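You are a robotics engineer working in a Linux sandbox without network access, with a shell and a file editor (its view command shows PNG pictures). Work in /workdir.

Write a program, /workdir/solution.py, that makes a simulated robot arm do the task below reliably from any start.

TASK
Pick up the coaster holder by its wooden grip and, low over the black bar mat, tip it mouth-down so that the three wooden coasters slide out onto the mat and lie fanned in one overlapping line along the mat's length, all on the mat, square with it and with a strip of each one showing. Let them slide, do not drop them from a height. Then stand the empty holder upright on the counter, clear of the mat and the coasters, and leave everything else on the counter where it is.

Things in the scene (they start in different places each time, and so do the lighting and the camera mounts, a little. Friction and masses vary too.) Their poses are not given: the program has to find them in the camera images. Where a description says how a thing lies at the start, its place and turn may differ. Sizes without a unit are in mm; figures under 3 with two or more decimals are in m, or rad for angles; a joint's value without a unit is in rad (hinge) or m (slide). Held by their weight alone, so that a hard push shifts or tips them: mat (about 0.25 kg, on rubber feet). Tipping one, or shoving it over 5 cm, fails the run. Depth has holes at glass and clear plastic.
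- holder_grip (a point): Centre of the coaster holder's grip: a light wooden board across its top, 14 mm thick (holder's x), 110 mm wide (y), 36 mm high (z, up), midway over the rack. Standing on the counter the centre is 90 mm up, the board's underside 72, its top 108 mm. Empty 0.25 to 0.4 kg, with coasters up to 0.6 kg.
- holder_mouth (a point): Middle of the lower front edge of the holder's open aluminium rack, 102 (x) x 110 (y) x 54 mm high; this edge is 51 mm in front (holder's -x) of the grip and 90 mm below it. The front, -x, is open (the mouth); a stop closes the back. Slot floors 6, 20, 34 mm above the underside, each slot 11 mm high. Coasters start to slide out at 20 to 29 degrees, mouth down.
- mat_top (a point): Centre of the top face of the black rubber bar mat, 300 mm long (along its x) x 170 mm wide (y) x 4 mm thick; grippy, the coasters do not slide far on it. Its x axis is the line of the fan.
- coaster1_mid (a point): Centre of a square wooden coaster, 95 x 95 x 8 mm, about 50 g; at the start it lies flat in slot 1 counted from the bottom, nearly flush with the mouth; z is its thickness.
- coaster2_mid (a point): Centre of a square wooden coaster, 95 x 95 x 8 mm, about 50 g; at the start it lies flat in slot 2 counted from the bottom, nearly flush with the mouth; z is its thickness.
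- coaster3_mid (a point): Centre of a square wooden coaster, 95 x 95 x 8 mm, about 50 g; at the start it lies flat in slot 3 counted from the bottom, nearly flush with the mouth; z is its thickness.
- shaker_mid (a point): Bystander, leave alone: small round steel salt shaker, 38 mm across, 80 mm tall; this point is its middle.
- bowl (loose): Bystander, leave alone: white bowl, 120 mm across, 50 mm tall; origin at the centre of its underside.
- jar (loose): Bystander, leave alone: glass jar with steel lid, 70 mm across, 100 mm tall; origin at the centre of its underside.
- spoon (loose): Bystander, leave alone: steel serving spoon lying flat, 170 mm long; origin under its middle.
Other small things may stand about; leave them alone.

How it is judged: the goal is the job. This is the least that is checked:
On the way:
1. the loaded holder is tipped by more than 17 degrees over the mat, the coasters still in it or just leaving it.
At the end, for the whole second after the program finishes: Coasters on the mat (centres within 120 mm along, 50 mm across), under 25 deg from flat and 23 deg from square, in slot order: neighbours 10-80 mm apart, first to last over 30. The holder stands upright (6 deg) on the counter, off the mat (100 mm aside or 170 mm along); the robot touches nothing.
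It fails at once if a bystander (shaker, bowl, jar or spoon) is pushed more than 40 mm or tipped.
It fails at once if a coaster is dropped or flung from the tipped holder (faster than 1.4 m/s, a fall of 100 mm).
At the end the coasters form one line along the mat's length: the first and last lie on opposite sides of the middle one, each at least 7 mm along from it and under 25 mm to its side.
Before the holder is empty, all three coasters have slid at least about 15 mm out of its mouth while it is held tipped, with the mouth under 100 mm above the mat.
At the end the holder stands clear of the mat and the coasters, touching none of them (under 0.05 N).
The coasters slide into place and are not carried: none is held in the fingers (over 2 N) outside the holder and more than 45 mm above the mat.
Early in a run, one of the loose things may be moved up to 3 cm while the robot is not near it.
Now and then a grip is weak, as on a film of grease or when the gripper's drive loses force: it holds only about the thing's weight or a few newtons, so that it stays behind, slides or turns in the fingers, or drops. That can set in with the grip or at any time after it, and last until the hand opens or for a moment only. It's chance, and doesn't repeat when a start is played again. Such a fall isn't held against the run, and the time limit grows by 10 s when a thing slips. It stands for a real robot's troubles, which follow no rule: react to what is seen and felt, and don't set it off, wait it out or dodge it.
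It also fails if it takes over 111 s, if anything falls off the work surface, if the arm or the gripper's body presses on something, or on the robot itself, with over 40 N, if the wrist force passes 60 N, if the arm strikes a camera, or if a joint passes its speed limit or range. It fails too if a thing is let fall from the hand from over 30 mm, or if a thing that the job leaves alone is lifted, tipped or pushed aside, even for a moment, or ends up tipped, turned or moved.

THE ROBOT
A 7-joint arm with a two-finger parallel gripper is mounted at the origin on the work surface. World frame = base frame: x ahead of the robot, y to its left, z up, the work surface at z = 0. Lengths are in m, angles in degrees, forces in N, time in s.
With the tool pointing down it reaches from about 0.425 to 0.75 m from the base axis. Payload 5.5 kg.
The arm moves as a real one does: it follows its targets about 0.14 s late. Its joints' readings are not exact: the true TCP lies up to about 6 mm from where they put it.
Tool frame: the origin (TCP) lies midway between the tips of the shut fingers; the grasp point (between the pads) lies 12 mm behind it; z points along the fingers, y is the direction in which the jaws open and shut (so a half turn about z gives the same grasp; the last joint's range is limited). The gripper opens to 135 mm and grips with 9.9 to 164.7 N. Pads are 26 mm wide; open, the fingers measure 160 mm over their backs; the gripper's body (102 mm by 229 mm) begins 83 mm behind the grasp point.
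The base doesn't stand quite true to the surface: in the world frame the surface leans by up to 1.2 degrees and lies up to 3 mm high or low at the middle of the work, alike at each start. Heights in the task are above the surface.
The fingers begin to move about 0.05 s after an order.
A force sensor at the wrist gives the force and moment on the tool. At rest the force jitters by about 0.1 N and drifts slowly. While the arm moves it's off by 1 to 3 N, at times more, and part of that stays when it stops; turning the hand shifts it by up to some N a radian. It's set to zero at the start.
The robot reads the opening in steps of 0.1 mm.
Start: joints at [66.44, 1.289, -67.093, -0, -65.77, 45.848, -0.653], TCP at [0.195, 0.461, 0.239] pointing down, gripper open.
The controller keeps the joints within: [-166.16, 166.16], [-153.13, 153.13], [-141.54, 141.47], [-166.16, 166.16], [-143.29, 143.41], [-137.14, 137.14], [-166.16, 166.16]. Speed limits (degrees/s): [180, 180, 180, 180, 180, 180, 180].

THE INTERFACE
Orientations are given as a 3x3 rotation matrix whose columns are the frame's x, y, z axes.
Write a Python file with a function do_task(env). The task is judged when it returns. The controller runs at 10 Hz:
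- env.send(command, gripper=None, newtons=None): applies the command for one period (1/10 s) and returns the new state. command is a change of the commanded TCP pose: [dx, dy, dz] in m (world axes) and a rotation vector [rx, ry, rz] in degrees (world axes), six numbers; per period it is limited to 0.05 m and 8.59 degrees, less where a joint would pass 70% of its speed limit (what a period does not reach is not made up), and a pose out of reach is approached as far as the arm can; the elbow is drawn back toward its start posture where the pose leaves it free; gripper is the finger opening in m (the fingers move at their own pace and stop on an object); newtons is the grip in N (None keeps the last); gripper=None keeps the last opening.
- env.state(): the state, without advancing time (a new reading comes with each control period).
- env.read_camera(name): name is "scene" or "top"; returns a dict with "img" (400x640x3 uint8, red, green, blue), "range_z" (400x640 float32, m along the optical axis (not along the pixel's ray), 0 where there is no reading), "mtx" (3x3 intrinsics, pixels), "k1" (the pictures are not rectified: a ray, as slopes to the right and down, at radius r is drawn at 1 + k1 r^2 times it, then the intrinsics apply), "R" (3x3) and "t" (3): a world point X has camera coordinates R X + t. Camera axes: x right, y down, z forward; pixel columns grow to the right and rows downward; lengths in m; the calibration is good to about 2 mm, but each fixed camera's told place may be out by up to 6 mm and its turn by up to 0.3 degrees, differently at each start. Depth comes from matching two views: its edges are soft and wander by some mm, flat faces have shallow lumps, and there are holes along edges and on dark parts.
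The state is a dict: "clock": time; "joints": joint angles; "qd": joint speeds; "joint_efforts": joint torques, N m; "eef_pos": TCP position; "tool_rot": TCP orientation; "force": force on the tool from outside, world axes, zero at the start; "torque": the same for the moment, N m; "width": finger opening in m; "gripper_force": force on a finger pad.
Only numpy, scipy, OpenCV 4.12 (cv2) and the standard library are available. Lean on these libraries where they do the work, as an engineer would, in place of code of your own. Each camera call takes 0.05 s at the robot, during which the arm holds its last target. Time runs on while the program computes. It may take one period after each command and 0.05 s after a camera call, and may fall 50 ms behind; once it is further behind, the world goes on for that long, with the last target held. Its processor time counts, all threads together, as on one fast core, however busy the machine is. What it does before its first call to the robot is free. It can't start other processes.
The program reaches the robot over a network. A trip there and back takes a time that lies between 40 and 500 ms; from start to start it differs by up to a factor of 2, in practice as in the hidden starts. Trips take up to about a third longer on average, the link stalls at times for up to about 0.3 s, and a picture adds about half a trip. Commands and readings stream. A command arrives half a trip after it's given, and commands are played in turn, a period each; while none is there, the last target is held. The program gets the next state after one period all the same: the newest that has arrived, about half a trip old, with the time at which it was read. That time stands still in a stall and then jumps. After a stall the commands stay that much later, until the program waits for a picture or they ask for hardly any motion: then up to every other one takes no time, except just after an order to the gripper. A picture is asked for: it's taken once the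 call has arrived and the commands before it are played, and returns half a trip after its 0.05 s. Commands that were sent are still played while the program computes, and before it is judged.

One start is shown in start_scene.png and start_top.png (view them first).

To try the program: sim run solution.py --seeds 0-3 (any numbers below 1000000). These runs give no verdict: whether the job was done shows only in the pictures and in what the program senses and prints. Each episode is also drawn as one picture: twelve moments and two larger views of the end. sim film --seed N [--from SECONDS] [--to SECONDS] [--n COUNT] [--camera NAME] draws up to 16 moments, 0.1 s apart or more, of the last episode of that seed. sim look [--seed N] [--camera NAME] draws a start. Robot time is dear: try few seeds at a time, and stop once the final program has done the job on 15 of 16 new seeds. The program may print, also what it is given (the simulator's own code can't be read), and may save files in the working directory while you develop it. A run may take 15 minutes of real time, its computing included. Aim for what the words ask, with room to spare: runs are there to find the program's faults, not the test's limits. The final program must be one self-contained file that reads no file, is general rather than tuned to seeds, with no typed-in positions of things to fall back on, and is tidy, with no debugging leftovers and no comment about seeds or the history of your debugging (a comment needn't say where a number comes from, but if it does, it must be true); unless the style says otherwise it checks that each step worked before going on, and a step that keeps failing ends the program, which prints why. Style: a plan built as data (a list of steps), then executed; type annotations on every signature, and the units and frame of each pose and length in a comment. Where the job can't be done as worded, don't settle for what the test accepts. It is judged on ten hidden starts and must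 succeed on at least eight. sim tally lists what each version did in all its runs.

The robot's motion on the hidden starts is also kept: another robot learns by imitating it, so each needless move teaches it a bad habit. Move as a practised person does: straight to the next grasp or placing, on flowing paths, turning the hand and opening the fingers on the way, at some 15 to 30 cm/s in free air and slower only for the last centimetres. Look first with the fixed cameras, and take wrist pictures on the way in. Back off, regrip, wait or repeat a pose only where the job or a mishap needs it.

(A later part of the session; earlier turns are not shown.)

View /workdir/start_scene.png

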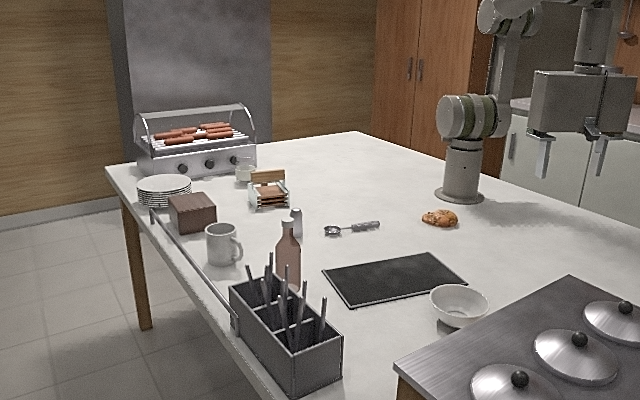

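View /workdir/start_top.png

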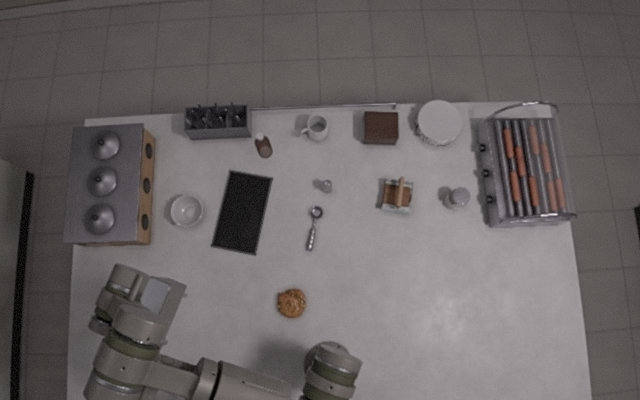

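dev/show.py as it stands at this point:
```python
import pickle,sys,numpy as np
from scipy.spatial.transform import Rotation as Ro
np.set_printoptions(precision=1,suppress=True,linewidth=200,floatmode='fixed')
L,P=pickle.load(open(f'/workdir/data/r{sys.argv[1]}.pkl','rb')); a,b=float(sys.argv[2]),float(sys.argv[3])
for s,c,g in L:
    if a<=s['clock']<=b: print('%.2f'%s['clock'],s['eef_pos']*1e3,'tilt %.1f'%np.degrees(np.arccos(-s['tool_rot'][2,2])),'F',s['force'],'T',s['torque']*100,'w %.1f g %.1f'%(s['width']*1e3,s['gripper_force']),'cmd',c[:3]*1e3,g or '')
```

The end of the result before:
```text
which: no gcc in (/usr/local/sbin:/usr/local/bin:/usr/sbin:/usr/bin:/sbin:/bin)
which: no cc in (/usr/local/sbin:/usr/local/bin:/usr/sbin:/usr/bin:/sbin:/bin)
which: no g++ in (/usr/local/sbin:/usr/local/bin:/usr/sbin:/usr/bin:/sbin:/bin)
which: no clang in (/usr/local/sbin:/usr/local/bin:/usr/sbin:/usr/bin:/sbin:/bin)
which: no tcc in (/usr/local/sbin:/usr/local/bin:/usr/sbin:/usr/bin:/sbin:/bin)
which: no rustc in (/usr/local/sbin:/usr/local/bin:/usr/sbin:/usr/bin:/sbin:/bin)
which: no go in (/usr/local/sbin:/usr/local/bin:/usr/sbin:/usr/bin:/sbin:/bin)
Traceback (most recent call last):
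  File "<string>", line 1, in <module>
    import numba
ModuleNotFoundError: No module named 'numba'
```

```bash
cd /workdir/dev; cat > s2d.py <<'E'
import numpy as np, itertools
D=np.pi/180; L,T=.0475,.004
# bodies 0-2 coasters, 3 holder (origin at mouth edge, x back), 4 mat
C=[]
cor=[-L-1j*T,L-1j*T,-L+1j*T,L+1j*T]
for i,f in enumerate((.006,.020,.034)):
    fl=(.051+1j*(f-.0015 if i else .003),.051+(.0015j if i else .003j)); ce=(.051+1j*(f+.0125),.051+.0015j)
    for p in cor[:2]: C+=[(i,p,4,-.05j,1+.05j,1),(i,p,3,*fl,0)]
    C+=[(i,cor[3],3,*ce,0),(3,1j*f,i,0,L+1j*T,0),(3,1j*(f+.011),i,0,L+1j*T,0),(i,cor[1],3,.101+.027j,.003+.027j,0)]
    if i:
        C+=[(i,p,i-1,0,L+1j*T,2) for p in cor[:2]]+[(i-1,p,i,0,L+1j*T,2) for p in cor[2:]]
        C+=[(3,1j*(f-.003),i,0,L+1j*T,0)]
A=np.array([c[0] for c in C]);PL=np.array([c[1] for c in C])[:,None];B=np.array([c[2] for c in C]);BC=np.array([c[3] for c in C],complex)[:,None];H=np.array([c[4] for c in C])[:,None];K=np.array([c[5] for c in C])
SA=np.eye(5)[A].T[:4];SB=np.eye(5)[B].T[:4]
def sim(traj,mu,dt=3e-4,k=6000,c=12):
    """traj (steps@0.01,N,3) back,up,tilt ; mu (3,N)"""
    N=traj.shape[1]; m=.05; I=m*(.095**2+.008**2)/12
    X=np.zeros((5,N),complex);V=X.copy();a=np.zeros((5,N));w=a.copy()
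    X[3]=traj[0,:,0]+1j*traj[0,:,1];a[3]=traj[0,:,2]
    for i,f in enumerate((.006,.02,.034)): X[i]=X[3]+(.049+1j*(f+T))*np.exp(1j*a[3]);a[i]=a[3]
    S=np.zeros((len(C),N));MU=mu[K];fm=np.zeros(N);ff=np.zeros(N,complex);vm=np.zeros(N);side=np.zeros((len(C),N),bool);was=side.copy()
    for s in range(int((len(traj)-1)*.01/dt)-1):
        j=int(s*dt/.01);d=(traj[j+1]-traj[j])/.01;V[3]=d[:,0]+1j*d[:,1];w[3]=d[:,2]
        E=np.exp(1j*a);ra=PL*E[A];rb=X[A]+ra-X[B];EB=E[B];q=rb*EB.conj()-BC
        px=H.real-abs(q.real);py=H.imag-abs(q.imag);on=(px>0)&(py>0);side=px<py
        n=np.where(side,np.sign(q.real),1j*np.sign(q.imag))*EB;pen=np.minimum(px,py)
        v=(V[A]+1j*w[A]*ra-V[B]-1j*w[B]*rb)*n.conj()
        fn=np.maximum(k*pen-c*v.real*np.minimum(pen*2e4,1),0)*on;lim=MU*fn
        S=np.clip(S-k*v.imag*dt,-lim,lim);F=(fn+1j*np.clip(S-c*v.imag,-lim,lim))*n
        G=(SA-SB)@F;Tq=SA@(ra.conj()*F).imag-SB@(rb.conj()*F).imag
        V[:3]+=dt*(G[:3]/m-9.81j);w[:3]+=dt*Tq[:3]/I;X+=dt*V;a+=dt*w
        ff+=(G[3]-ff)*dt/.04;fm=np.maximum(fm,abs(ff));vm=np.maximum(vm,abs(V[:3]).max(0))
    return X[:3].real*1e3,a[:3]/D,fm,vm
def profile(marks,stall=None):
    """marks: back,up,tilt deg,duration"""
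    M=np.array(marks,float);t=np.cumsum(M[:,3]);tk=np.linspace(0,t[-1],int(np.ceil(t[-1]/.1))+1)
    P=np.array([np.interp(tk,t,M[:,i]) for i in range(3)]).T;P=np.vstack([P[:1]]*4+[P]+[P[-1:]]*4)
    P=sum(wt*P[i:len(P)-4+i] for i,wt in enumerate(np.array([2,3,4,3,2])/14))
    if stall: j=np.argmax(P[:,2]>stall);P=np.vstack([P[:j]]+[P[j:j+1]]*3+[P[j:]])
    P=np.array([np.interp(np.arange(0,TT,.01),np.arange(len(P))*.1,P[:,i]) for i in range(3)]).T
    for _ in range(2):
        for i in range(1,len(P)): P[i]=P[i-1]+(P[i]-P[i-1])*.01/.055
    return P*[1e-3,1e-3,D]
TT=5.2
def draw(h,th,back=0,offs=((55,None),(72,26),(84,15),(96,11),(112,11)),prev=None):
    fr=h/np.tan(th*D)+6/np.sin(th*D)-back;out=[];p=(back,h,th)
    for o,t in offs:
        t=t or th;q=(o*np.cos(t*D)+6*np.sin(t*D)-fr,o*np.sin(t*D)-6*np.cos(t*D),t)
        out.append((*q,max(np.hypot(q[0]-p[0],q[1]-p[1])/80,abs(q[2]-p[2])/36)));p=q
    return out+[(p[0],p[1]+40,p[2],.3)]
CASES=list(itertools.product((.36,.42,.48,.55),(.7,1.0),(-3,0,4),(None,22,27)))
def run(item):
    name,marks=item
    tr=np.stack([profile(marks,c[3])+[0,c[2]*1e-3,0] for c in CASES],1);mu=np.array([[c[0],c[1],c[0]] for c in CASES]).T
    x,a,f,v=sim(tr,mu);g1,g2=x[0]-x[1],x[1]-x[2];o=name+'\n'
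    for m in(.36,.42,.48,.55):
        for st in (0,1):
            k=np.array([c[0]==m and bool(c[3])==st for c in CASES])
            o+='  mu %.2f %s g12 %3.0f..%3.0f g23 %3.0f..%3.0f front %4.0f rear %3.0f F %4.1f v %.2f'%(m,'stall' if st else '     ',g1[k].min(),g1[k].max(),g2[k].min(),g2[k].max(),x[:,k].min()-47.5,x[:,k].max()+47.5,f[k].max(),v[k].max())+('\n' if st else ' |')
    return o
def go(P):
    from multiprocessing import Pool
    with Pool(4) as p:
        for o in p.imap(run,P.items()): print(o,end='')
E
cat > e1.py <<'E'
from s2d import *
def std(h,th,rate,dw=.5): return [(0,h+6,10,0),(0,h,14,.12),(0,h,th,(th-14)/rate),(0,h,th,dw)]+draw(h,th)
P={'cur':std(8,34,36),'h5':std(5,34,36),'38 h6 r36':std(6,38,36),'40 h6 r60':std(6,40,60),'r15 34':std(6,34,15,.2),'r20 36':std(5,36,20,.2),
'pivot r15':[(0,10,10,0),(0,4,18,.3),(0,5,24,.4),(3,13,36,.8),(3,13,36,.1)]+draw(13,36,3),
'pivot r10':[(0,10,10,0),(0,4,19,.3),(0,5,25,.6),(3,13,37,.9)]+draw(13,37,3)}
go(P)
E
time OMP_NUM_THREADS=1 python3 e1.py
```

```text
cur
  mu 0.36       g12   8..  9 g23   2..  6 front   18 rear 126 F  4.5 v 0.37 |  mu 0.36 stall g12   8..152 g23   2.. 31 front  -90 rear 181 F  4.5 v 0.59
  mu 0.42       g12  25.. 28 g23  18.. 26 front  -87 rear  74 F  1.5 v 0.55 |  mu 0.42 stall g12   8.. 29 g23   3.. 27 front  -86 rear 144 F  4.4 v 0.44
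  mu 0.48       g12  24.. 27 g23  17.. 22 front  -81 rear  76 F  1.5 v 0.50 |  mu 0.48 stall g12   8.. 27 g23   2.. 22 front  -81 rear 148 F  4.3 v 0.50
  mu 0.55       g12  23.. 26 g23  16.. 21 front  -74 rear  76 F  1.5 v 0.43 |  mu 0.55 stall g12  23.. 26 g23  16.. 21 front  -73 rear  76 F  1.5 v 0.43
h5
  mu 0.36       g12   8.. 16 g23   2..  2 front   22 rear 136 F  6.9 v 0.37 |  mu 0.36 stall g12   8.. 16 g23   2..104 front  -78 rear 136 F  6.9 v 0.41
  mu 0.42       g12  25.. 28 g23  17.. 25 front  -81 rear  79 F  1.5 v 0.52 |  mu 0.42 stall g12   9.. 30 g23   2.. 26 front  -84 rear 144 F  6.8 v 0.44
  mu 0.48       g12  24.. 27 g23  16.. 24 front  -71 rear  80 F  1.5 v 0.47 |  mu 0.48 stall g12   8.. 27 g23   3.. 24 front  -72 rear 153 F  6.2 v 0.47
  mu 0.55       g12  24.. 26 g23  16.. 23 front  -68 rear  81 F  1.5 v 0.41 |  mu 0.55 stall g12  24.. 26 g23  16.. 23 front  -68 rear  81 F  1.5 v 0.41
38 h6 r36
  mu 0.36       g12   8.. 16 g23   2.. 13 front   23 rear 147 F  8.1 v 0.38 |  mu 0.36 stall g12   7.. 14 g23   2..105 front  -78 rear 136 F  5.3 v 0.42
  mu 0.42       g12  23.. 26 g23  18.. 25 front  -75 rear  78 F  1.5 v 0.54 |  mu 0.42 stall g12   8.. 26 g23   2.. 29 front  -84 rear 148 F 12.3 v 0.43
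  mu 0.48       g12  22.. 25 g23  16.. 23 front  -69 rear  79 F  1.5 v 0.51 |  mu 0.48 stall g12   8.. 25 g23   2.. 23 front  -69 rear 154 F  5.0 v 0.51
  mu 0.55       g12  21.. 24 g23  17.. 22 front  -66 rear  80 F  1.5 v 0.46 |  mu 0.55 stall g12  21.. 24 g23  17.. 22 front  -66 rear  80 F  1.5 v 0.46
40 h6 r60
  mu 0.36       g12  23.. 26 g23  23.. 25 front  -80 rear  78 F  8.4 v 0.61 |  mu 0.36 stall g12  23.. 28 g23  21.. 43 front -100 rear  76 F 23.9 v 0.58
  mu 0.42       g12  22.. 25 g23  19.. 23 front  -72 rear  79 F  1.8 v 0.57 |  mu 0.42 stall g12   8.. 26 g23   2.. 34 front  -88 rear 140 F 15.9 v 0.52
  mu 0.48       g12  21.. 24 g23  16.. 22 front  -68 rear  80 F  1.5 v 0.54 |  mu 0.48 stall g12  21.. 24 g23  16.. 24 front  -77 rear  80 F  8.4 v 0.54
  mu 0.55       g12  20.. 23 g23  17.. 21 front  -65 rear  81 F  1.5 v 0.49 |  mu 0.55 stall g12   2.. 23 g23   2.. 21 front  -65 rear 187 F  1.6 v 0.49
r15 34
  mu 0.36       g12   8.. 16 g23   2.. 12 front   21 rear 143 F  6.8 v 0.36 |  mu 0.36 stall g12   8.. 16 g23   2.. 12 front   21 rear 143 F  6.8 v 0.36
  mu 0.42       g12   7.. 16 g23   2.. 12 front   21 rear 144 F  4.3 v 0.34 |  mu 0.42 stall g12   7.. 16 g23   2.. 12 front   21 rear 144 F  4.5 v 0.34
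  mu 0.48       g12   3.. 11 g23  42.. 58 front   28 rear 191 F  1.6 v 0.58 |  mu 0.48 stall g12   3.. 11 g23   2.. 58 front   21 rear 190 F  4.3 v 0.58
  mu 0.55       g12   2..  2 g23   2..  2 front   85 rear 184 F  1.6 v 0.26 |  mu 0.55 stall g12   2..  2 g23   2..  2 front   85 rear 184 F  1.6 v 0.26
r20 36
  mu 0.36       g12   8.. 16 g23   2.. 12 front   23 rear 147 F  7.5 v 0.36 |  mu 0.36 stall g12   8.. 16 g23   2.. 12 front   23 rear 147 F  7.5 v 0.36
  mu 0.42       g12   7.. 14 g23   2.. 12 front   23 rear 147 F  4.7 v 0.35 |  mu 0.42 stall g12   8.. 16 g23   2.. 13 front   23 rear 147 F  7.4 v 0.33
  mu 0.48       g12   3..  3 g23  58.. 59 front   30 rear 187 F  1.6 v 0.41 |  mu 0.48 stall g12   3.. 10 g23   2.. 59 front   23 rear 187 F  4.7 v 0.41
  mu 0.55       g12  22.. 25 g23  16.. 23 front  -66 rear  81 F  1.5 v 0.42 |  mu 0.55 stall g12  22.. 25 g23  16.. 23 front  -66 rear  81 F  1.5 v 0.42
pivot r15
  mu 0.36       g12   8.. 16 g23   2.. 12 front   15 rear 139 F  4.8 v 0.36 |  mu 0.36 stall g12   8.. 16 g23   2.. 12 front   15 rear 139 F  4.8 v 0.36
  mu 0.42       g12   7.. 16 g23   2.. 12 front   15 rear 138 F  4.7 v 0.34 |  mu 0.42 stall g12   7.. 16 g23   2.. 12 front   15 rear 138 F  4.9 v 0.33
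  mu 0.48       g12   3.. 11 g23  42.. 58 front   22 rear 185 F  1.6 v 0.58 |  mu 0.48 stall g12   3.. 12 g23   2.. 58 front   15 rear 185 F  4.7 v 0.58
  mu 0.55       g12   2..  2 g23   2..  2 front   79 rear 179 F  1.6 v 0.26 |  mu 0.55 stall g12   2..  2 g23   2..  2 front   79 rear 179 F  1.6 v 0.26
pivot r10
  mu 0.36       g12   8.. 16 g23   2.. 12 front   16 rear 139 F  5.0 v 0.34 |  mu 0.36 stall g12   8.. 16 g23   2.. 12 front   16 rear 139 F  5.0 v 0.34
  mu 0.42       g12   7.. 11 g23   5.. 12 front   16 rear 140 F  4.9 v 0.33 |  mu 0.42 stall g12   7.. 13 g23   5.. 13 front   16 rear 141 F  7.1 v 0.33
  mu 0.48       g12   7..  9 g23   2.. 17 front   16 rear 148 F  4.8 v 0.38 |  mu 0.48 stall g12   8.. 10 g23   2.. 18 front   16 rear 145 F  4.8 v 0.37
  mu 0.55       g12   2..  2 g23   2..  2 front   80 rear 179 F  1.6 v 0.27 |  mu 0.55 stall g12   2..  2 g23   2..  2 front   80 rear 179 F  1.6 v 0.27

real	0m11.341s
user	0m40.475s
sys	0m0.046s
```

```bash
cd /workdir/dev; sed -i 's/side=px<py$/side=(px<py)\&(py>.0007)/; s/pen=np.minimum(px,py)/pen=np.where(side,px,py)/' s2d.py; OMP_NUM_THREADS=1 python3 e1.py
```

```text
cur
  mu 0.36       g12  26.. 29 g23  22.. 31 front  -95 rear  72 F  1.5 v 0.59 |  mu 0.36 stall g12  26.. 32 g23  21.. 36 front  -96 rear  70 F  7.1 v 0.53
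  mu 0.42       g12  25.. 28 g23  19.. 27 front  -88 rear  74 F  1.5 v 0.55 |  mu 0.42 stall g12  24.. 30 g23  18.. 27 front  -86 rear  73 F  1.9 v 0.48
  mu 0.48       g12  24.. 27 g23  17.. 22 front  -80 rear  75 F  1.5 v 0.50 |  mu 0.48 stall g12  23.. 27 g23  17.. 23 front  -81 rear  75 F  1.5 v 0.50
  mu 0.55       g12  23.. 26 g23  16.. 21 front  -74 rear  76 F  1.5 v 0.43 |  mu 0.55 stall g12  23.. 26 g23  16.. 21 front  -74 rear  76 F  1.5 v 0.43
h5
  mu 0.36       g12  27.. 29 g23  22.. 32 front  -92 rear  78 F  1.5 v 0.56 |  mu 0.36 stall g12  28.. 31 g23  21.. 37 front  -94 rear  76 F  7.3 v 0.50
  mu 0.42       g12  25.. 29 g23  18.. 25 front  -82 rear  79 F  1.5 v 0.52 |  mu 0.42 stall g12  25.. 30 g23  18.. 26 front  -85 rear  78 F  2.6 v 0.45
  mu 0.48       g12  24.. 27 g23  16.. 24 front  -72 rear  80 F  1.5 v 0.47 |  mu 0.48 stall g12  24.. 27 g23  16.. 24 front  -73 rear  80 F  1.5 v 0.47
  mu 0.55       g12  24.. 26 g23  16.. 23 front  -68 rear  81 F  1.5 v 0.41 |  mu 0.55 stall g12  24.. 26 g23  16.. 23 front  -68 rear  81 F  1.5 v 0.41
38 h6 r36
  mu 0.36       g12  25.. 27 g23  22.. 33 front  -91 rear  76 F  8.6 v 0.57 |  mu 0.36 stall g12  25.. 28 g23  22.. 40 front  -94 rear  75 F 19.2 v 0.51
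  mu 0.42       g12  23.. 26 g23  18.. 25 front  -77 rear  78 F  1.8 v 0.54 |  mu 0.42 stall g12  24.. 26 g23  18.. 30 front  -84 rear  76 F 12.6 v 0.47
  mu 0.48       g12  22.. 25 g23  16.. 23 front  -69 rear  79 F  1.5 v 0.51 |  mu 0.48 stall g12  22.. 25 g23  16.. 23 front  -71 rear  79 F  1.5 v 0.51
  mu 0.55       g12  21.. 24 g23  17.. 22 front  -66 rear  80 F  1.5 v 0.46 |  mu 0.55 stall g12  21.. 24 g23  17.. 22 front  -66 rear  80 F  1.5 v 0.46
40 h6 r60
  mu 0.36       g12  23.. 26 g23  23.. 26 front  -81 rear  78 F  9.2 v 0.61 |  mu 0.36 stall g12 -31.. 28 g23  21.. 97 front -100 rear 109 F 23.7 v 0.58
  mu 0.42       g12  22.. 25 g23  19.. 23 front  -72 rear  79 F  2.3 v 0.57 |  mu 0.42 stall g12  22.. 26 g23  17.. 34 front  -89 rear  77 F 16.0 v 0.52
  mu 0.48       g12  21.. 24 g23  16.. 22 front  -68 rear  80 F  1.5 v 0.54 |  mu 0.48 stall g12  21.. 24 g23  16.. 27 front  -79 rear  80 F  8.9 v 0.54
  mu 0.55       g12  20.. 23 g23  17.. 21 front  -65 rear  81 F  1.5 v 0.49 |  mu 0.55 stall g12  20.. 23 g23  16.. 21 front  -65 rear  81 F  1.5 v 0.49
r15 34
  mu 0.36       g12  26.. 30 g23  21.. 34 front  -92 rear  74 F  2.0 v 0.47 |  mu 0.36 stall g12  27.. 32 g23  23.. 35 front  -93 rear  74 F  4.9 v 0.47
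  mu 0.42       g12  26.. 30 g23  19.. 25 front  -85 rear  76 F  1.5 v 0.48 |  mu 0.42 stall g12  26.. 31 g23  19.. 26 front  -87 rear  76 F  1.5 v 0.48
  mu 0.48       g12  25.. 27 g23  17.. 22 front  -79 rear  78 F  1.5 v 0.45 |  mu 0.48 stall g12  24.. 28 g23  17.. 22 front  -79 rear  78 F  1.5 v 0.45
  mu 0.55       g12  24.. 26 g23  16.. 21 front  -69 rear  79 F  1.5 v 0.41 |  mu 0.55 stall g12  24.. 26 g23  16.. 21 front  -69 rear  79 F  1.5 v 0.41
r20 36
  mu 0.36       g12  26.. 28 g23  22.. 34 front  -90 rear  76 F  3.9 v 0.51 |  mu 0.36 stall g12  26.. 29 g23  21.. 38 front  -93 rear  76 F  8.6 v 0.48
  mu 0.42       g12  26.. 28 g23  18.. 26 front  -84 rear  78 F  1.5 v 0.49 |  mu 0.42 stall g12  26.. 28 g23  19.. 30 front  -86 rear  78 F  3.3 v 0.45
  mu 0.48       g12  24.. 27 g23  16.. 23 front  -70 rear  80 F  1.5 v 0.46 |  mu 0.48 stall g12  24.. 27 g23  16.. 23 front  -75 rear  80 F  1.5 v 0.46
  mu 0.55       g12  22.. 25 g23  16.. 23 front  -67 rear  81 F  1.5 v 0.42 |  mu 0.55 stall g12  22.. 25 g23  16.. 23 front  -66 rear  81 F  1.5 v 0.42
pivot r15
  mu 0.36       g12  27.. 37 g23  22.. 29 front  -91 rear  74 F  1.5 v 0.48 |  mu 0.36 stall g12  25.. 38 g23  21.. 29 front  -91 rear  74 F  1.5 v 0.48
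  mu 0.42       g12  25.. 31 g23  19.. 23 front  -85 rear  74 F  1.5 v 0.48 |  mu 0.42 stall g12  25.. 32 g23  17.. 26 front  -86 rear  74 F  1.5 v 0.49
  mu 0.48       g12  22.. 27 g23  16.. 22 front  -78 rear  73 F  1.5 v 0.50 |  mu 0.48 stall g12  22.. 29 g23  16.. 22 front  -79 rear  74 F  1.5 v 0.50
  mu 0.55       g12  20.. 25 g23  15.. 18 front  -72 rear  73 F  1.5 v 0.49 |  mu 0.55 stall g12  20.. 25 g23  15.. 18 front  -72 rear  73 F  1.5 v 0.49
pivot r10
  mu 0.36       g12  27.. 38 g23  23.. 29 front  -91 rear  75 F  1.5 v 0.44 |  mu 0.36 stall g12  27.. 39 g23  21.. 29 front  -91 rear  75 F  1.5 v 0.44
  mu 0.42       g12  26.. 32 g23  18.. 23 front  -85 rear  75 F  1.5 v 0.45 |  mu 0.42 stall g12  26.. 33 g23  19.. 25 front  -86 rear  75 F  1.5 v 0.43
  mu 0.48       g12  23.. 28 g23  16.. 21 front  -78 rear  74 F  1.5 v 0.48 |  mu 0.48 stall g12  23.. 29 g23  16.. 21 front  -78 rear  75 F  1.5 v 0.48
  mu 0.55       g12  21.. 25 g23  15.. 19 front  -72 rear  74 F  1.5 v 0.48 |  mu 0.55 stall g12  21.. 25 g23  15.. 19 front  -72 rear  74 F  1.5 v 0.48
```

```bash
cd /workdir/dev; cat > e2.py <<'E'
from s2d import *
def std(h,th,rate,dw=.5): return [(0,h+6,10,0),(0,h,14,.12),(0,h,th,(th-14)/rate),(0,h,th,dw)]+draw(h,th)
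cs=list(itertools.product((.36,.42,.5),(.4,.5,.6,.8,1.1),(.25,.4),(0,4)))
def f(kc):
    tr=np.stack([profile(std(8,34,36))+[0,c[3]*1e-3,0] for c in cs],1); x,a,F,v=sim(tr,np.array([c[:3] for c in cs]).T,k=kc[0],c=kc[1]); return x
from multiprocessing import Pool
R=Pool(4).map(f,[(6000,12),(6000,3),(1500,8),(1500,2)])
for i,c in enumerate(cs): print(c,' | '.join('%3.0f %3.0f'%(x[0,i]-x[1,i],x[1,i]-x[2,i]) for x in R))
E
OMP_NUM_THREADS=1 python3 e2.py; cd ..; for i in "5 10 11.4" "9 9.9 11.2" "3 9.2 10.8" "7 9.6 10.8" "10 10.2 11.4"; do python3 dev/show.py $i | cut -c1-95; echo; done
```

```text
(0.36, 0.4, 0.25, 0)  34 103 |  36  98 |  34 101 |  37 100
(0.36, 0.4, 0.25, 4)  35 103 |  40  94 |  36 102 |  36 100
(0.36, 0.4, 0.4, 0)  31  83 |  32  77 |  34  78 |  34  82
(0.36, 0.4, 0.4, 4)  35  80 |  36  75 |  36  75 |  38  72
(0.36, 0.5, 0.25, 0)  33  60 |  33  66 |  33  60 |  34  66
(0.36, 0.5, 0.25, 4)  32  64 |  31  69 |  31  69 |  29  77
(0.36, 0.5, 0.4, 0)  32  55 |  32  58 |  33  54 |  33  58
(0.36, 0.5, 0.4, 4)  32  53 |  31  56 |  31  56 |  31  59
(0.36, 0.6, 0.25, 0)  32  42 |  33  48 |  31  41 |  33  44
(0.36, 0.6, 0.25, 4)  29  46 |  28  53 |  28  45 |  30  51
(0.36, 0.6, 0.4, 0)  31  41 |  32  45 |  29  40 |  31  42
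(0.36, 0.6, 0.4, 4)  28  43 |  27  48 |  26  42 |  28  47
(0.36, 0.8, 0.25, 0)  32  35 |  34  37 |  29  33 |  32  35
(0.36, 0.8, 0.25, 4)  28  25 |  27  28 |  27  28 |  27  27
(0.36, 0.8, 0.4, 0)  28  21 |  27  24 |  28  20 |  28  21
(0.36, 0.8, 0.4, 4)  26  25 |  24  26 |  25  22 |  24  22
(0.36, 1.1, 0.25, 0)  33  38 |  34  39 |  27  35 |  28  34
(0.36, 1.1, 0.25, 4)  30  31 |  35  34 |  27  29 |  26  28
(0.36, 1.1, 0.4, 0)  25  20 |  25  20 |  26  19 |  26  19
(0.36, 1.1, 0.4, 4)  25  20 |  24  20 |  25  19 |  24  18
(0.42, 0.4, 0.25, 0)  33  85 |  33  85 |  33  80 |  34  92
(0.42, 0.4, 0.25, 4)  33  84 |  34  96 |  31  93 |  34  96
(0.42, 0.4, 0.4, 0)  31  67 |  31  67 |  33  64 |  33  71
(0.42, 0.4, 0.4, 4)  33  62 |  32  71 |  32  67 |  31  72
(0.42, 0.5, 0.25, 0)  32  47 |  33  51 |  30  46 |  33  51
(0.42, 0.5, 0.25, 4)  28  54 |  27  66 |  28  54 |  29  65
(0.42, 0.5, 0.4, 0)  31  45 |  31  48 |  30  45 |  31  48
(0.42, 0.5, 0.4, 4)  28  48 |  25  55 |  27  49 |  28  55
(0.42, 0.6, 0.25, 0)  31  36 |  33  40 |  29  32 |  33  35
(0.42, 0.6, 0.25, 4)  27  36 |  28  45 |  27  35 |  28  36
(0.42, 0.6, 0.4, 0)  27  34 |  30  38 |  28  31 |  29  32
(0.42, 0.6, 0.4, 4)  25  35 |  25  41 |  25  34 |  26  34
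(0.42, 0.8, 0.25, 0)  32  39 |  33  38 |  28  33 |  30  33
(0.42, 0.8, 0.25, 4)  29  30 |  30  31 |  27  30 |  28  30
(0.42, 0.8, 0.4, 0)  27  21 |  27  20 |  27  19 |  27  21
(0.42, 0.8, 0.4, 4)  26  20 |  26  20 |  26  18 |  25  20
(0.42, 1.1, 0.25, 0)  34  35 |  35  36 |  27  36 |  27  34
(0.42, 1.1, 0.25, 4)  31  31 |  34  34 |  27  29 |  26  29
(0.42, 1.1, 0.4, 0)  25  21 |  24  21 |  25  20 |  25  20
(0.42, 1.1, 0.4, 4)  25  21 |  25  20 |  25  19 |  24  19
(0.5, 0.4, 0.25, 0)  32  48 |  33  52 |  30  48 |  32  55
(0.5, 0.4, 0.25, 4)  28  60 |  28  72 |  28  62 |  28  75
(0.5, 0.4, 0.4, 0)  30  45 |  31  47 |  29  46 |  30  49
(0.5, 0.4, 0.4, 4)  28  49 |  25  55 |  27  52 |  28  56
(0.5, 0.5, 0.25, 0)  31  36 |  33  40 |  30  33 |  33  36
(0.5, 0.5, 0.25, 4)  27  37 |  29  43 |  27  37 |  30  42
(0.5, 0.5, 0.4, 0)  27  34 |  30  39 |  28  31 |  29  34
(0.5, 0.5, 0.4, 4)  25  36 |  25  40 |  25  36 |  26  38
(0.5, 0.6, 0.25, 0)  32  35 |  34  34 |  30  34 |  33  35
(0.5, 0.6, 0.25, 4)  29  29 |  29  33 |  28  28 |  28  30
(0.5, 0.6, 0.4, 0)  28  22 |  28  23 |  28  22 |  29  24
(0.5, 0.6, 0.4, 4)  26  28 |  26  31 |  25  27 |  25  28
(0.5, 0.8, 0.25, 0)  33  37 |  34  40 |  27  34 |  29  34
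(0.5, 0.8, 0.25, 4)  30  32 |  31  31 |  27  30 |  28  30
(0.5, 0.8, 0.4, 0)  26  21 |  25  20 |  26  20 |  26  21
(0.5, 0.8, 0.4, 4)  26  21 |  26  19 |  26  19 |  26  19
(0.5, 1.1, 0.25, 0)  35  36 |  36  36 |  27  37 |  28  32
(0.5, 1.1, 0.25, 4)  34  34 |  34  33 |  27  29 |  27  30
(0.5, 1.1, 0.4, 0)  24  21 |  24  21 |  25  20 |  25  21
(0.5, 1.1, 0.4, 4)  25  20 |  25  20 |  25  18 |  25  19
10.07 [ 632.0 -142.7  101.1] tilt 8.8 F [-3.7 -0.3 -4.9] T [-0.9 50.0 -6.1] w 13.9 g 15.0 cmd [
10.15 [ 627.4 -144.2  100.0] tilt 11.3 F [-3.8 -0.0 -5.8] T [-4.0 65.3 -6.4] w 13.9 g 15.0 cmd 
10.27 [ 620.3 -146.1   99.2] tilt 15.3 F [-3.0 -0.5 -5.6] T [-6.6 87.2 -6.5] w 13.9 g 15.0 cmd 
10.37 [ 614.4 -147.3   99.4] tilt 18.8 F [-2.8 -0.1 -5.6] T [ -9.5 104.2  -6.9] w 13.9 g 15.0 c
10.45 [ 609.5 -148.1   99.9] tilt 21.7 F [-3.4  0.0 -5.7] T [-11.3 120.4  -6.2] w 13.9 g 15.0 c
10.57 [ 603.0 -148.8  100.6] tilt 25.5 F [-3.5  0.5 -5.6] T [-13.5 138.2  -6.7] w 13.9 g 15.0 c
10.67 [ 598.4 -149.1  101.1] tilt 28.4 F [-3.3 -0.6 -6.5] T [-14.3 148.7  -6.8] w 13.9 g 15.0 c
10.77 [ 595.1 -149.3  101.5] tilt 30.6 F [-3.7 -0.5 -5.2] T [-13.7 154.5  -6.1] w 13.9 g 15.0 c
10.87 [ 593.3 -149.5  101.9] tilt 32.0 F [-3.1 -0.8 -4.7] T [-20.0 158.1  -9.7] w 13.9 g 15.0 c
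10.97 [ 592.7 -148.8  102.7] tilt 32.8 F [-2.9 -0.4 -4.8] T [-20.1 156.1  -8.8] w 13.9 g 15.0 c
11.04 [ 592.8 -147.9  103.5] tilt 33.1 F [-3.1 -0.0 -5.1] T [-17.8 154.6  -8.7] w 13.9 g 15.0 c
11.11 [ 593.2 -147.3  104.0] tilt 33.2 F [-3.0  0.2 -4.5] T [-17.5 153.6  -6.9] w 13.9 g 15.0 c
11.23 [ 593.4 -147.1  104.2] tilt 33.2 F [-2.8 -0.3 -4.8] T [-16.5 150.8  -8.9] w 13.9 g 15.0 c
11.34 [ 596.3 -145.6  107.1] tilt 33.4 F [-4.4 -0.1 -5.5] T [-11.8 175.3  -2.4] w 13.9 g 15.0 c

9.97 [ 692.8 -169.3   97.8] tilt 13.6 F [-2.5  0.3 -4.8] T [20.6 84.2  0.4] w 13.9 g 15.0 cmd [
10.06 [ 687.2 -169.1   97.4] tilt 16.8 F [-2.7  0.8 -4.9] T [22.1 99.8  0.4] w 13.9 g 15.0 cmd 
10.18 [ 680.4 -168.4   98.1] tilt 20.8 F [-3.5  1.3 -5.2] T [ 24.8 121.0  -0.2] w 13.9 g 15.0 c
10.28 [ 674.8 -167.8   99.0] tilt 24.3 F [-2.5  1.0 -4.3] T [ 26.2 133.6   0.2] w 13.9 g 15.0 c
10.35 [ 670.9 -167.2   99.7] tilt 26.7 F [-2.4  1.0 -5.2] T [ 26.9 140.7  -0.6] w 13.9 g 15.0 c
10.47 [ 665.6 -166.3  100.4] tilt 29.9 F [-3.2  0.9 -4.6] T [ 30.6 150.7   0.6] w 13.9 g 15.0 c
10.57 [ 662.3 -165.8  100.9] tilt 31.9 F [-3.3  0.9 -2.0] T [ 19.2 140.3  -0.6] w 13.9 g 15.0 c
10.68 [ 660.5 -165.3  101.4] tilt 33.0 F [-3.2 -0.8 -0.4] T [-10.9 124.5 -14.4] w 13.9 g 15.0 c
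10.78 [ 659.4 -164.0  101.4] tilt 33.5 F [-2.7 -0.8 -0.1] T [-24.6 121.8 -21.5] w 13.9 g 15.0 c
10.86 [ 658.9 -162.8  101.2] tilt 33.5 F [-2.7 -1.1 -0.8] T [-23.6 125.4 -17.9] w 13.9 g 15.0 c
10.97 [ 659.0 -162.2  101.2] tilt 33.6 F [-3.1 -0.6 -1.9] T [-14.3 148.8 -14.5] w 13.9 g 15.0 c
11.07 [ 660.8 -162.9  102.8] tilt 33.7 F [-4.2  1.7 -5.1] T [ 32.3 177.0   0.8] w 13.9 g 15.0 c
11.15 [ 665.1 -163.9  106.4] tilt 33.9 F [-3.2  0.1 -3.1] T [ 22.9 155.3  -2.9] w 13.9 g 15.0 c

9.27 [ 640.7 -138.8  107.3] tilt 0.9 F [-3.5  0.2 -5.6] T [15.0  6.6 -4.8] w 13.9 g 18.0 cmd [-
9.36 [ 640.1 -141.7  107.7] tilt 1.5 F [-2.2 -0.4 -4.9] T [-3.5 -1.0 -4.2] w 13.9 g 18.0 cmd [-
9.47 [ 636.7 -142.2  106.3] tilt 3.2 F [-2.6 -0.6 -4.9] T [ 7.8 15.5 -4.9] w 13.9 g 18.0 cmd [-
9.57 [ 632.7 -143.0  104.7] tilt 5.9 F [-3.1 -0.4 -5.3] T [ 3.3 30.9 -5.5] w 13.9 g 18.0 cmd [-
9.66 [ 628.6 -143.8  103.4] tilt 8.5 F [-2.7 -0.3 -5.0] T [ 0.1 47.6 -5.6] w 13.9 g 18.0 cmd [-
9.77 [ 622.7 -144.8  102.2] tilt 12.3 F [-3.0 -0.2 -5.0] T [-2.5 70.1 -6.7] w 13.9 g 18.0 cmd [
9.83 [ 618.9 -145.4  101.9] tilt 14.6 F [-2.9 -0.7 -5.1] T [-3.9 83.0 -6.2] w 13.9 g 18.0 cmd [
9.95 [ 612.2 -146.4  102.1] tilt 18.7 F [-2.5 -0.4 -5.4] T [ -8.0 105.5  -6.0] w 13.9 g 18.0 cm
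10.07 [ 604.8 -147.4  102.8] tilt 23.1 F [-3.9 -0.2 -5.2] T [-12.0 126.5  -6.4] w 13.9 g 18.0 c
10.15 [ 600.7 -147.8  103.3] tilt 25.6 F [-4.0 -0.1 -5.8] T [-14.5 139.3  -6.8] w 13.9 g 18.0 c
10.27 [ 595.4 -148.2  103.8] tilt 29.0 F [-3.3 -0.3 -5.7] T [-15.0 151.8  -6.5] w 13.9 g 18.0 c
10.37 [ 592.4 -148.3  104.2] tilt 31.0 F [-2.9  0.1 -5.9] T [-12.8 155.9  -4.9] w 13.9 g 18.0 c
10.45 [ 590.9 -148.6  104.6] tilt 32.1 F [-3.7 -0.2 -5.0] T [-18.4 162.1  -8.2] w 13.9 g 18.0 c
10.57 [ 590.3 -147.6  105.4] tilt 32.9 F [-3.4 -0.1 -5.0] T [-22.2 161.6  -9.4] w 13.9 g 18.0 c
10.67 [ 590.8 -146.5  106.2] tilt 33.2 F [-3.1 -0.2 -5.3] T [-14.8 158.7  -5.8] w 13.9 g 18.0 c
10.77 [ 591.1 -146.1  106.4] tilt 33.2 F [-2.9 -0.2 -4.8] T [-14.8 151.9  -7.4] w 13.9 g 18.0 c

9.69 [ 634.7 -296.2  102.4] tilt 12.3 F [ 0.7  0.9 -5.5] T [-2.9 75.9 -1.8] w 14.0 g 15.0 cmd [
9.79 [ 628.4 -297.3  101.6] tilt 15.6 F [ 0.1  0.5 -5.3] T [-9.2 95.3 -2.8] w 14.0 g 15.0 cmd [
9.88 [ 623.0 -298.0  101.6] tilt 18.8 F [-0.7  0.7 -5.9] T [-11.0 110.8  -2.0] w 14.0 g 15.0 cm
9.99 [ 616.9 -298.9  102.2] tilt 22.6 F [ 0.7  0.1 -5.8] T [-15.7 130.3  -3.0] w 14.0 g 15.0 cm
10.09 [ 611.7 -299.5  102.9] tilt 25.8 F [ 0.4  0.7 -5.1] T [-17.8 147.7  -2.2] w 14.0 g 15.0 c
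10.20 [ 607.2 -300.0  103.5] tilt 28.9 F [-0.1  1.4 -5.8] T [-19.8 161.3  -2.0] w 14.0 g 15.0 c
10.28 [ 605.0 -300.3  103.9] tilt 30.5 F [-0.2  1.3 -5.1] T [-22.3 170.1  -2.3] w 14.0 g 15.0 c
10.38 [ 603.1 -300.7  104.4] tilt 31.9 F [-0.3  0.5 -5.3] T [-26.2 175.2  -4.1] w 14.0 g 15.0 c
10.50 [ 602.9 -300.2  105.5] tilt 32.8 F [ 0.0  0.4 -4.6] T [-23.7 168.7  -4.8] w 14.0 g 15.0 c
10.60 [ 603.5 -299.4  106.5] tilt 33.1 F [ 0.4  0.4 -4.3] T [-21.8 168.0  -1.9] w 14.0 g 15.0 c
10.71 [ 604.0 -299.2  107.0] tilt 33.2 F [ 0.5  0.6 -4.4] T [-20.7 165.2  -3.4] w 14.0 g 15.0 c
10.80 [ 604.7 -298.1  107.2] tilt 33.2 F [-0.5  0.5 -6.4] T [-26.4 202.6  -1.2] w 14.0 g 15.0 c

10.22 [ 631.6 -310.7  109.6] tilt 9.2 F [ 0.4  0.9 -6.1] T [16.9 53.9 -0.2] w 13.9 g 15.0 cmd [
10.32 [ 626.6 -309.0  108.5] tilt 12.3 F [-1.3 -0.6 -5.4] T [21.0 74.2 -1.2] w 14.0 g 15.0 cmd 
10.37 [ 623.7 -308.1  108.2] tilt 14.0 F [-0.4 -0.8 -5.1] T [23.1 83.5 -0.7] w 14.0 g 15.0 cmd 
10.50 [ 616.8 -306.0  108.3] tilt 18.4 F [-0.3  0.4 -4.6] T [35.5 98.7  4.9] w 14.0 g 15.0 cmd 
10.60 [ 611.9 -305.4  108.6] tilt 21.2 F [-0.5 -0.9 -5.9] T [ 24.3 122.6  -0.7] w 14.0 g 15.0 c
10.72 [ 605.9 -304.2  109.3] tilt 24.9 F [-0.6  0.1 -6.0] T [ 27.2 144.4  -1.2] w 14.0 g 15.0 c
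10.81 [ 601.6 -303.0  109.8] tilt 27.7 F [-1.2  0.3 -6.8] T [ 28.2 163.9  -1.2] w 14.0 g 15.0 c
10.88 [ 598.6 -302.2  110.0] tilt 29.6 F [-1.7 -0.1 -6.1] T [ 30.0 171.2  -1.1] w 14.0 g 15.0 c
11.02 [ 595.2 -301.3  110.4] tilt 31.9 F [-1.4  0.2 -6.8] T [ 31.7 178.5   0.5] w 14.0 g 15.0 c
11.12 [ 594.5 -300.5  111.0] tilt 32.9 F [-1.3 -0.4 -6.5] T [ 27.9 178.7  -1.1] w 14.0 g 15.0 c
11.21 [ 595.1 -299.5  111.8] tilt 33.3 F [-0.8 -0.2 -6.0] T [ 29.6 172.2  -2.6] w 14.0 g 15.0 c
11.30 [ 595.8 -298.9  112.7] tilt 33.5 F [-0.7  0.1 -5.0] T [ 29.1 166.0  -0.5] w 14.0 g 15.0 c
```

```bash
cd /workdir/dev; python3 - <<'E'
s=open('s2d.py').read()
i=s.index('CASES=');j=s.index('def go')
s=s[:i]+'''FR=[(.36,.44,.3),(.36,.5,.36),(.36,.7,.36),(.45,.48,.35),(.45,.6,.45),(.55,.5,.4),(.55,.75,.55)]
CASES=list(itertools.product(FR,((-4,-1),(0,0),(4,-1),(4,1)),(None,24)))
def run(item):
    name,marks=item
    tr=np.stack([profile(marks,c[2])+[0,c[1][0]*1e-3,c[1][1]*D] for c in CASES],1);mu=np.array([c[0] for c in CASES]).T
    x,a,f,v=sim(tr,mu);g1,g2=x[0]-x[1],x[1]-x[2];o='%-14s'%name
    for m in FR:
        k=np.array([c[0]==m for c in CASES])
        o+='|%3.0f-%2.0f %3.0f-%3.0f'%(g1[k].min(),g1[k].max(),g2[k].min(),g2[k].max())
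    return o+'| front %4.0f rear %3.0f F %4.1f v %.2f\\n'%(x.min()-47.5,x.max()+47.5,f.max(),v.max())
'''+s[j:]
open('s2d.py','w').write(s.replace('TT=5.2','TT=6.2'))
E
cat > e1.py <<'E'
from s2d import *
def std(h,th,rate,dw=.5): return [(0,h+6,10,0),(0,h,14,.12),(0,h,th,(th-14)/rate),(0,h,th,dw)]+draw(h,th)
def slow(h,th,rate,h2=None,b=0,dw=.1,t0=19): 
    h2=h2 or h; return [(0,h+6,10,0),(0,h,t0,(t0-10)/36),(b,h2,th,(th-t0)/rate),(b,h2,th,dw)]+draw(h2,th,b)
P={'cur':std(8,34,36),'h5':std(5,34,36),'40 r60':std(6,40,60),'38 r36':std(6,38,36)}
for r in (18,12,8):
    for h in (5,8):
        for th in(33,36): P[f'r{r} h{h} {th}']=slow(h,th,r)
    P[f'r{r} 5>10 35']=slow(5,35,r,10,3)
    P[f'r{r} 5>12 35 b12']=slow(5,35,r,12,12)
go(P)
E
OMP_NUM_THREADS=1 python3 e1.py
```

```text
cur           | 31-35  65- 84| 31-33  53- 61| 25-32  23- 35| 24-32  30- 50| 23-30  21- 32| 25-29  23- 31| 24-26  16- 22| front -155 rear  77 F 10.5 v 0.57
h5            | 30-33  60- 83| 30-32  48- 59| 27-33  26- 36| 27-33  25- 46| 26-30  22- 31| 27-29  22- 29| 24-26  16- 24| front -146 rear  82 F 12.6 v 0.55
40 r60        |-37-29  28-145|-37-28  28-126| 24-27  25- 37| 24-26  26- 59| 23-25  22- 27| 24-26  24- 27| 21-23  17- 22| front -163 rear 110 F 24.7 v 0.61
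38 r36        |-34-32  69-142|-30-29  50-121| 25-28  27- 40| 25-29  28- 55| 25-27  24- 30| 26-28  26- 29| 22-24  17- 23| front -151 rear 107 F 21.5 v 0.56
r18 h5 33     | 31-34  49- 66| 30-34  40- 48| 27-35  24- 33| 27-35  30- 39| 26-31  22- 28| 22-28  19- 26| 19-26  15- 16| front -134 rear  81 F  4.8 v 0.50
r18 h5 36     | 29-32  52- 74| 29-32  42- 56| 27-31  26- 39| 28-30  32- 42| 27-30  20- 28| 27-28  22- 28| 23-25  16- 22| front -134 rear  82 F 11.2 v 0.49
r18 h8 33     | 29-36  46- 72| 28-35  36- 53| 25-35  26- 30| 24-33  30- 40| 24-30  22- 28| 22-25  19- 26| 19-25 -63- 17| front -146 rear 106 F  4.0 v 0.52
r18 h8 36     | 30-37  48- 78| 30-35  37- 59| 27-31  25- 37| 26-31  30- 43| 25-29  22- 28| 24-28  22- 30| 23-25  15- 21| front -146 rear  77 F 10.0 v 0.52
r18 5>10 35   | 30-34  46- 72| 28-34  37- 52| 25-35  23- 32| 24-33  30- 41| 23-30  22- 27| 21-27  26- 30| 20-25  15- 16| front -143 rear  77 F  3.0 v 0.52
r18 5>12 35 b12| 28-37  48- 73| 28-36  37- 52| 24-34  24- 32| 23-32  29- 42| 21-29  21- 27| 20-25  26- 29| 17-24  15- 16| front -138 rear  83 F  1.9 v 0.52
r12 h5 33     | 31-35  36- 59| 30-35  30- 47| 27-35  24- 33| 28-35  28- 35| 26-31  24- 26| 23-29  20- 26| 21-26  16- 16| front -126 rear  81 F  6.0 v 0.47
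r12 h5 36     | 29-33  44- 68| 29-33  37- 54| 28-30  25- 39| 28-31  31- 41| 27-30  24- 28| 27-28  22- 27| 24-25  15- 23| front -127 rear  82 F 12.5 v 0.47
r12 h8 33     | 29-36  41- 65| 29-35  33- 48| 25-35  24- 30| 25-34  29- 35| 24-30  22- 26| 21-28  22- 26| 18-25  15- 17| front -138 rear  76 F  4.9 v 0.49
r12 h8 36     | 31-36  43- 72| 30-35  35- 54| 27-32  23- 36| 27-31  30- 39| 24-30  22- 27| 26-28  23- 28| 23-25  15- 21| front -139 rear  77 F 11.7 v 0.49
r12 5>10 35   | 30-35  40- 63| 29-34  33- 47| 25-35  25- 32| 24-34  29- 36| 24-31  21- 26| 23-28  24- 28| 21-25  15- 19| front -133 rear  77 F  3.3 v 0.48
r12 5>12 35 b12| 31-37  40- 62| 30-36  33- 47| 25-34  24- 33| 23-32  28- 35| 22-30  20- 26| 21-27  25- 28| 19-25  15- 16| front -128 rear  83 F  2.3 v 0.48
r8 h5 33      | 32-35  36- 52| 31-35  30- 47| 28-35  25- 33| 28-35  27- 34| 27-31  22- 26| 25-29  20- 26| 23-26  16- 20| front -117 rear  81 F  6.6 v 0.47
r8 h5 36      | 30-33  43- 59| 30-33  37- 53| 28-30  25- 37| 28-32  33- 42| 27-29  25- 30| 27-28  21- 26| 25-25  15- 23| front -118 rear  82 F 13.8 v 0.46
r8 h8 33      | 33-35  41- 51| 32-35  33- 45| 25-34  23- 30| 25-35  27- 35| 24-31  20- 26| 22-29  19- 26| 20-26  16- 17| front -122 rear  76 F  5.7 v 0.48
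r8 h8 36      | 31-36  44- 57| 31-35  35- 52| 28-32  24- 36| 28-30  30- 41| 25-29  21- 28| 26-28  23- 26| 24-25  15- 21| front -123 rear  77 F 12.4 v 0.48
r8 5>10 35    | 33-35  39- 51| 31-34  33- 45| 26-35  23- 31| 25-35  27- 36| 24-31  19- 26| 25-28  22- 26| 23-25  15- 20| front -120 rear  77 F  3.4 v 0.48
r8 5>12 35 b12| 33-38  40- 51| 33-37  33- 44| 26-34  23- 32| 24-34  26- 35| 23-31  18- 25| 22-28  25- 26| 21-25  15- 17| front -116 rear  82 F  2.4 v 0.48
```

```bash
cd /workdir/dev; cat > e1.py <<'E'
from s2d import *
def two(h,t1,r1,h1,th,r2,h2,b,dw=.1,t0=19,offs=None): 
    m=[(0,h+6,10,0),(0,h,t0,(t0-10)/36),(0,h1,t1,(t1-t0)/r1),(b,h2,th,(th-t1)/r2),(b,h2,th,dw)]
    return m+(draw(h2,th,b,offs) if offs else draw(h2,th,b))
P={}
for t1 in (26,28):
  for r2 in (14,24):
    for th,h2,b in ((35,9,3),(36,11,6),(38,14,8)):
        P[f'{t1} {r2} {th} {h2}']=two(6,t1,8,6,th,r2,h2,b,.3)
for dw in(.1,.5): P[f'dw{dw}']=two(6,27,8,6,36,20,10,5,dw)
P['t21']=two(6,27,7,6,36,20,10,5,.3,21)
P['t20r6']=two(6,26,6,6,36,16,10,5,.3,20)
for n,o in {'A':((45,None),(60,28),(75,22),(86,15),(96,11),(112,11)),'B':((40,32),(55,27),(72,22),(84,15),(96,11),(112,11)),'C':((62,None),(76,30),(86,16),(96,11),(112,11)),'D':((40,30),(55,24),(72,19),(84,14),(96,11),(112,11))}.items():
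    P['off'+n]=two(6,27,8,6,36,20,10,5,.3,offs=o)
go(P)
E
OMP_NUM_THREADS=1 python3 e1.py
```

```text
26 14 35 9    | 32-38  39- 54| 31-34  32- 46| 27-33  24- 35| 26-33  30- 35| 25-30  22- 26| 25-28  23- 28| 23-25  16- 21| front -121 rear  79 F  5.0 v 0.47
26 14 36 11   | 31-39  39- 54| 31-35  33- 46| 28-32  24- 35| 26-32  29- 36| 24-30  21- 26| 24-28  21- 28| 22-25  15- 21| front -121 rear  79 F  3.6 v 0.47
26 14 38 14   | 30-39  39- 55| 30-35  33- 47| 28-31  24- 36| 26-31  28- 37| 23-30  20- 27| 22-27  24- 29| 21-24  15- 20| front -122 rear  77 F  1.9 v 0.47
26 24 35 9    | 32-38  38- 53| 30-34  32- 46| 27-33  23- 34| 26-33  33- 40| 25-30  22- 27| 24-28  22- 30| 23-25  15- 21| front -121 rear  79 F  4.8 v 0.48
26 24 36 11   | 31-38  39- 54| 30-35  33- 46| 27-32  24- 35| 25-32  32- 40| 24-29  21- 27| 23-28  21- 31| 22-24  15- 20| front -121 rear  79 F  3.4 v 0.49
26 24 38 14   | 30-39  39- 55| 30-35  33- 47| 27-31  25- 36| 25-30  32- 41| 22-29  24- 26| 21-26  25- 33| 21-23  15- 19| front -122 rear  78 F  1.9 v 0.50
28 14 35 9    | 32-38  38- 54| 31-34  32- 46| 28-33  24- 35| 26-35  28- 35| 25-31  20- 26| 26-28  23- 28| 23-25  15- 21| front -121 rear  79 F  5.1 v 0.47
28 14 36 11   | 31-39  39- 54| 30-35  33- 46| 29-31  24- 36| 26-33  28- 35| 25-31  20- 26| 24-28  22- 28| 23-25  15- 21| front -121 rear  79 F  3.5 v 0.47
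28 14 38 14   | 29-39  39- 55| 29-35  33- 47| 28-31  24- 36| 26-32  28- 36| 24-31  20- 26| 23-28  23- 29| 21-24  15- 20| front -121 rear  78 F  1.7 v 0.47
28 24 35 9    | 32-38  38- 53| 31-34  32- 46| 28-33  23- 35| 26-35  28- 35| 25-30  20- 26| 25-28  22- 30| 23-25  16- 21| front -121 rear  79 F  4.8 v 0.47
28 24 36 11   | 31-39  38- 54| 30-35  33- 46| 28-31  24- 36| 26-33  28- 35| 24-30  21- 26| 23-28  21- 30| 22-24  15- 20| front -121 rear  79 F  3.3 v 0.47
28 24 38 14   | 29-39  39- 55| 29-35  33- 47| 28-31  24- 36| 25-32  28- 35| 24-30  21- 26| 21-27  25- 32| 21-23  15- 19| front -121 rear  78 F  1.7 v 0.50
dw0.1         | 31-39  39- 54| 30-35  32- 46| 28-32  23- 36| 25-33  29- 36| 25-30  22- 26| 22-28  25- 29| 21-24  15- 18| front -121 rear  79 F  3.3 v 0.48
dw0.5         | 31-39  39- 55| 30-36  33- 47| 29-31  24- 36| 26-32  29- 37| 25-30  22- 26| 24-28  22- 30| 23-25  15- 21| front -121 rear  80 F  5.4 v 0.47
t21           | 31-39  39- 60| 30-35  32- 48| 29-31  24- 36| 26-32  26- 36| 25-30  19- 26| 24-28  22- 30| 23-25  15- 21| front -126 rear  80 F  4.9 v 0.47
t20r6         | 31-38  39- 51| 31-35  29- 46| 29-31  24- 36| 26-32  26- 36| 24-30  19- 26| 25-28  22- 29| 23-24  15- 21| front -117 rear  80 F  5.1 v 0.47
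offA          | 31-39  39- 55| 30-36  33- 47| 29-31  24- 36| 26-32  29- 36| 25-30  22- 26| 24-28  22- 30| 23-25  15- 21| front -121 rear  79 F  4.8 v 0.46
offB          | 32-40  39- 54| 31-36  32- 46| 29-32  23- 36| 26-32  29- 36| 25-29  21- 26| 24-28  23- 30| 23-24  16- 21| front -121 rear  79 F  4.8 v 0.46
offC          | 31-38  39- 56| 30-34  32- 47| 28-31  24- 36| 25-32  28- 37| 24-30  21- 26| 24-28  22- 30| 23-25  14- 20| front -121 rear  80 F  4.9 v 0.52
offD          | 32-40  39- 54| 31-36  32- 47| 29-32  23- 36| 25-32  29- 36| 24-29  22- 26| 24-28  23- 30| 23-24  15- 21| front -121 rear  80 F  4.8 v 0.46
```

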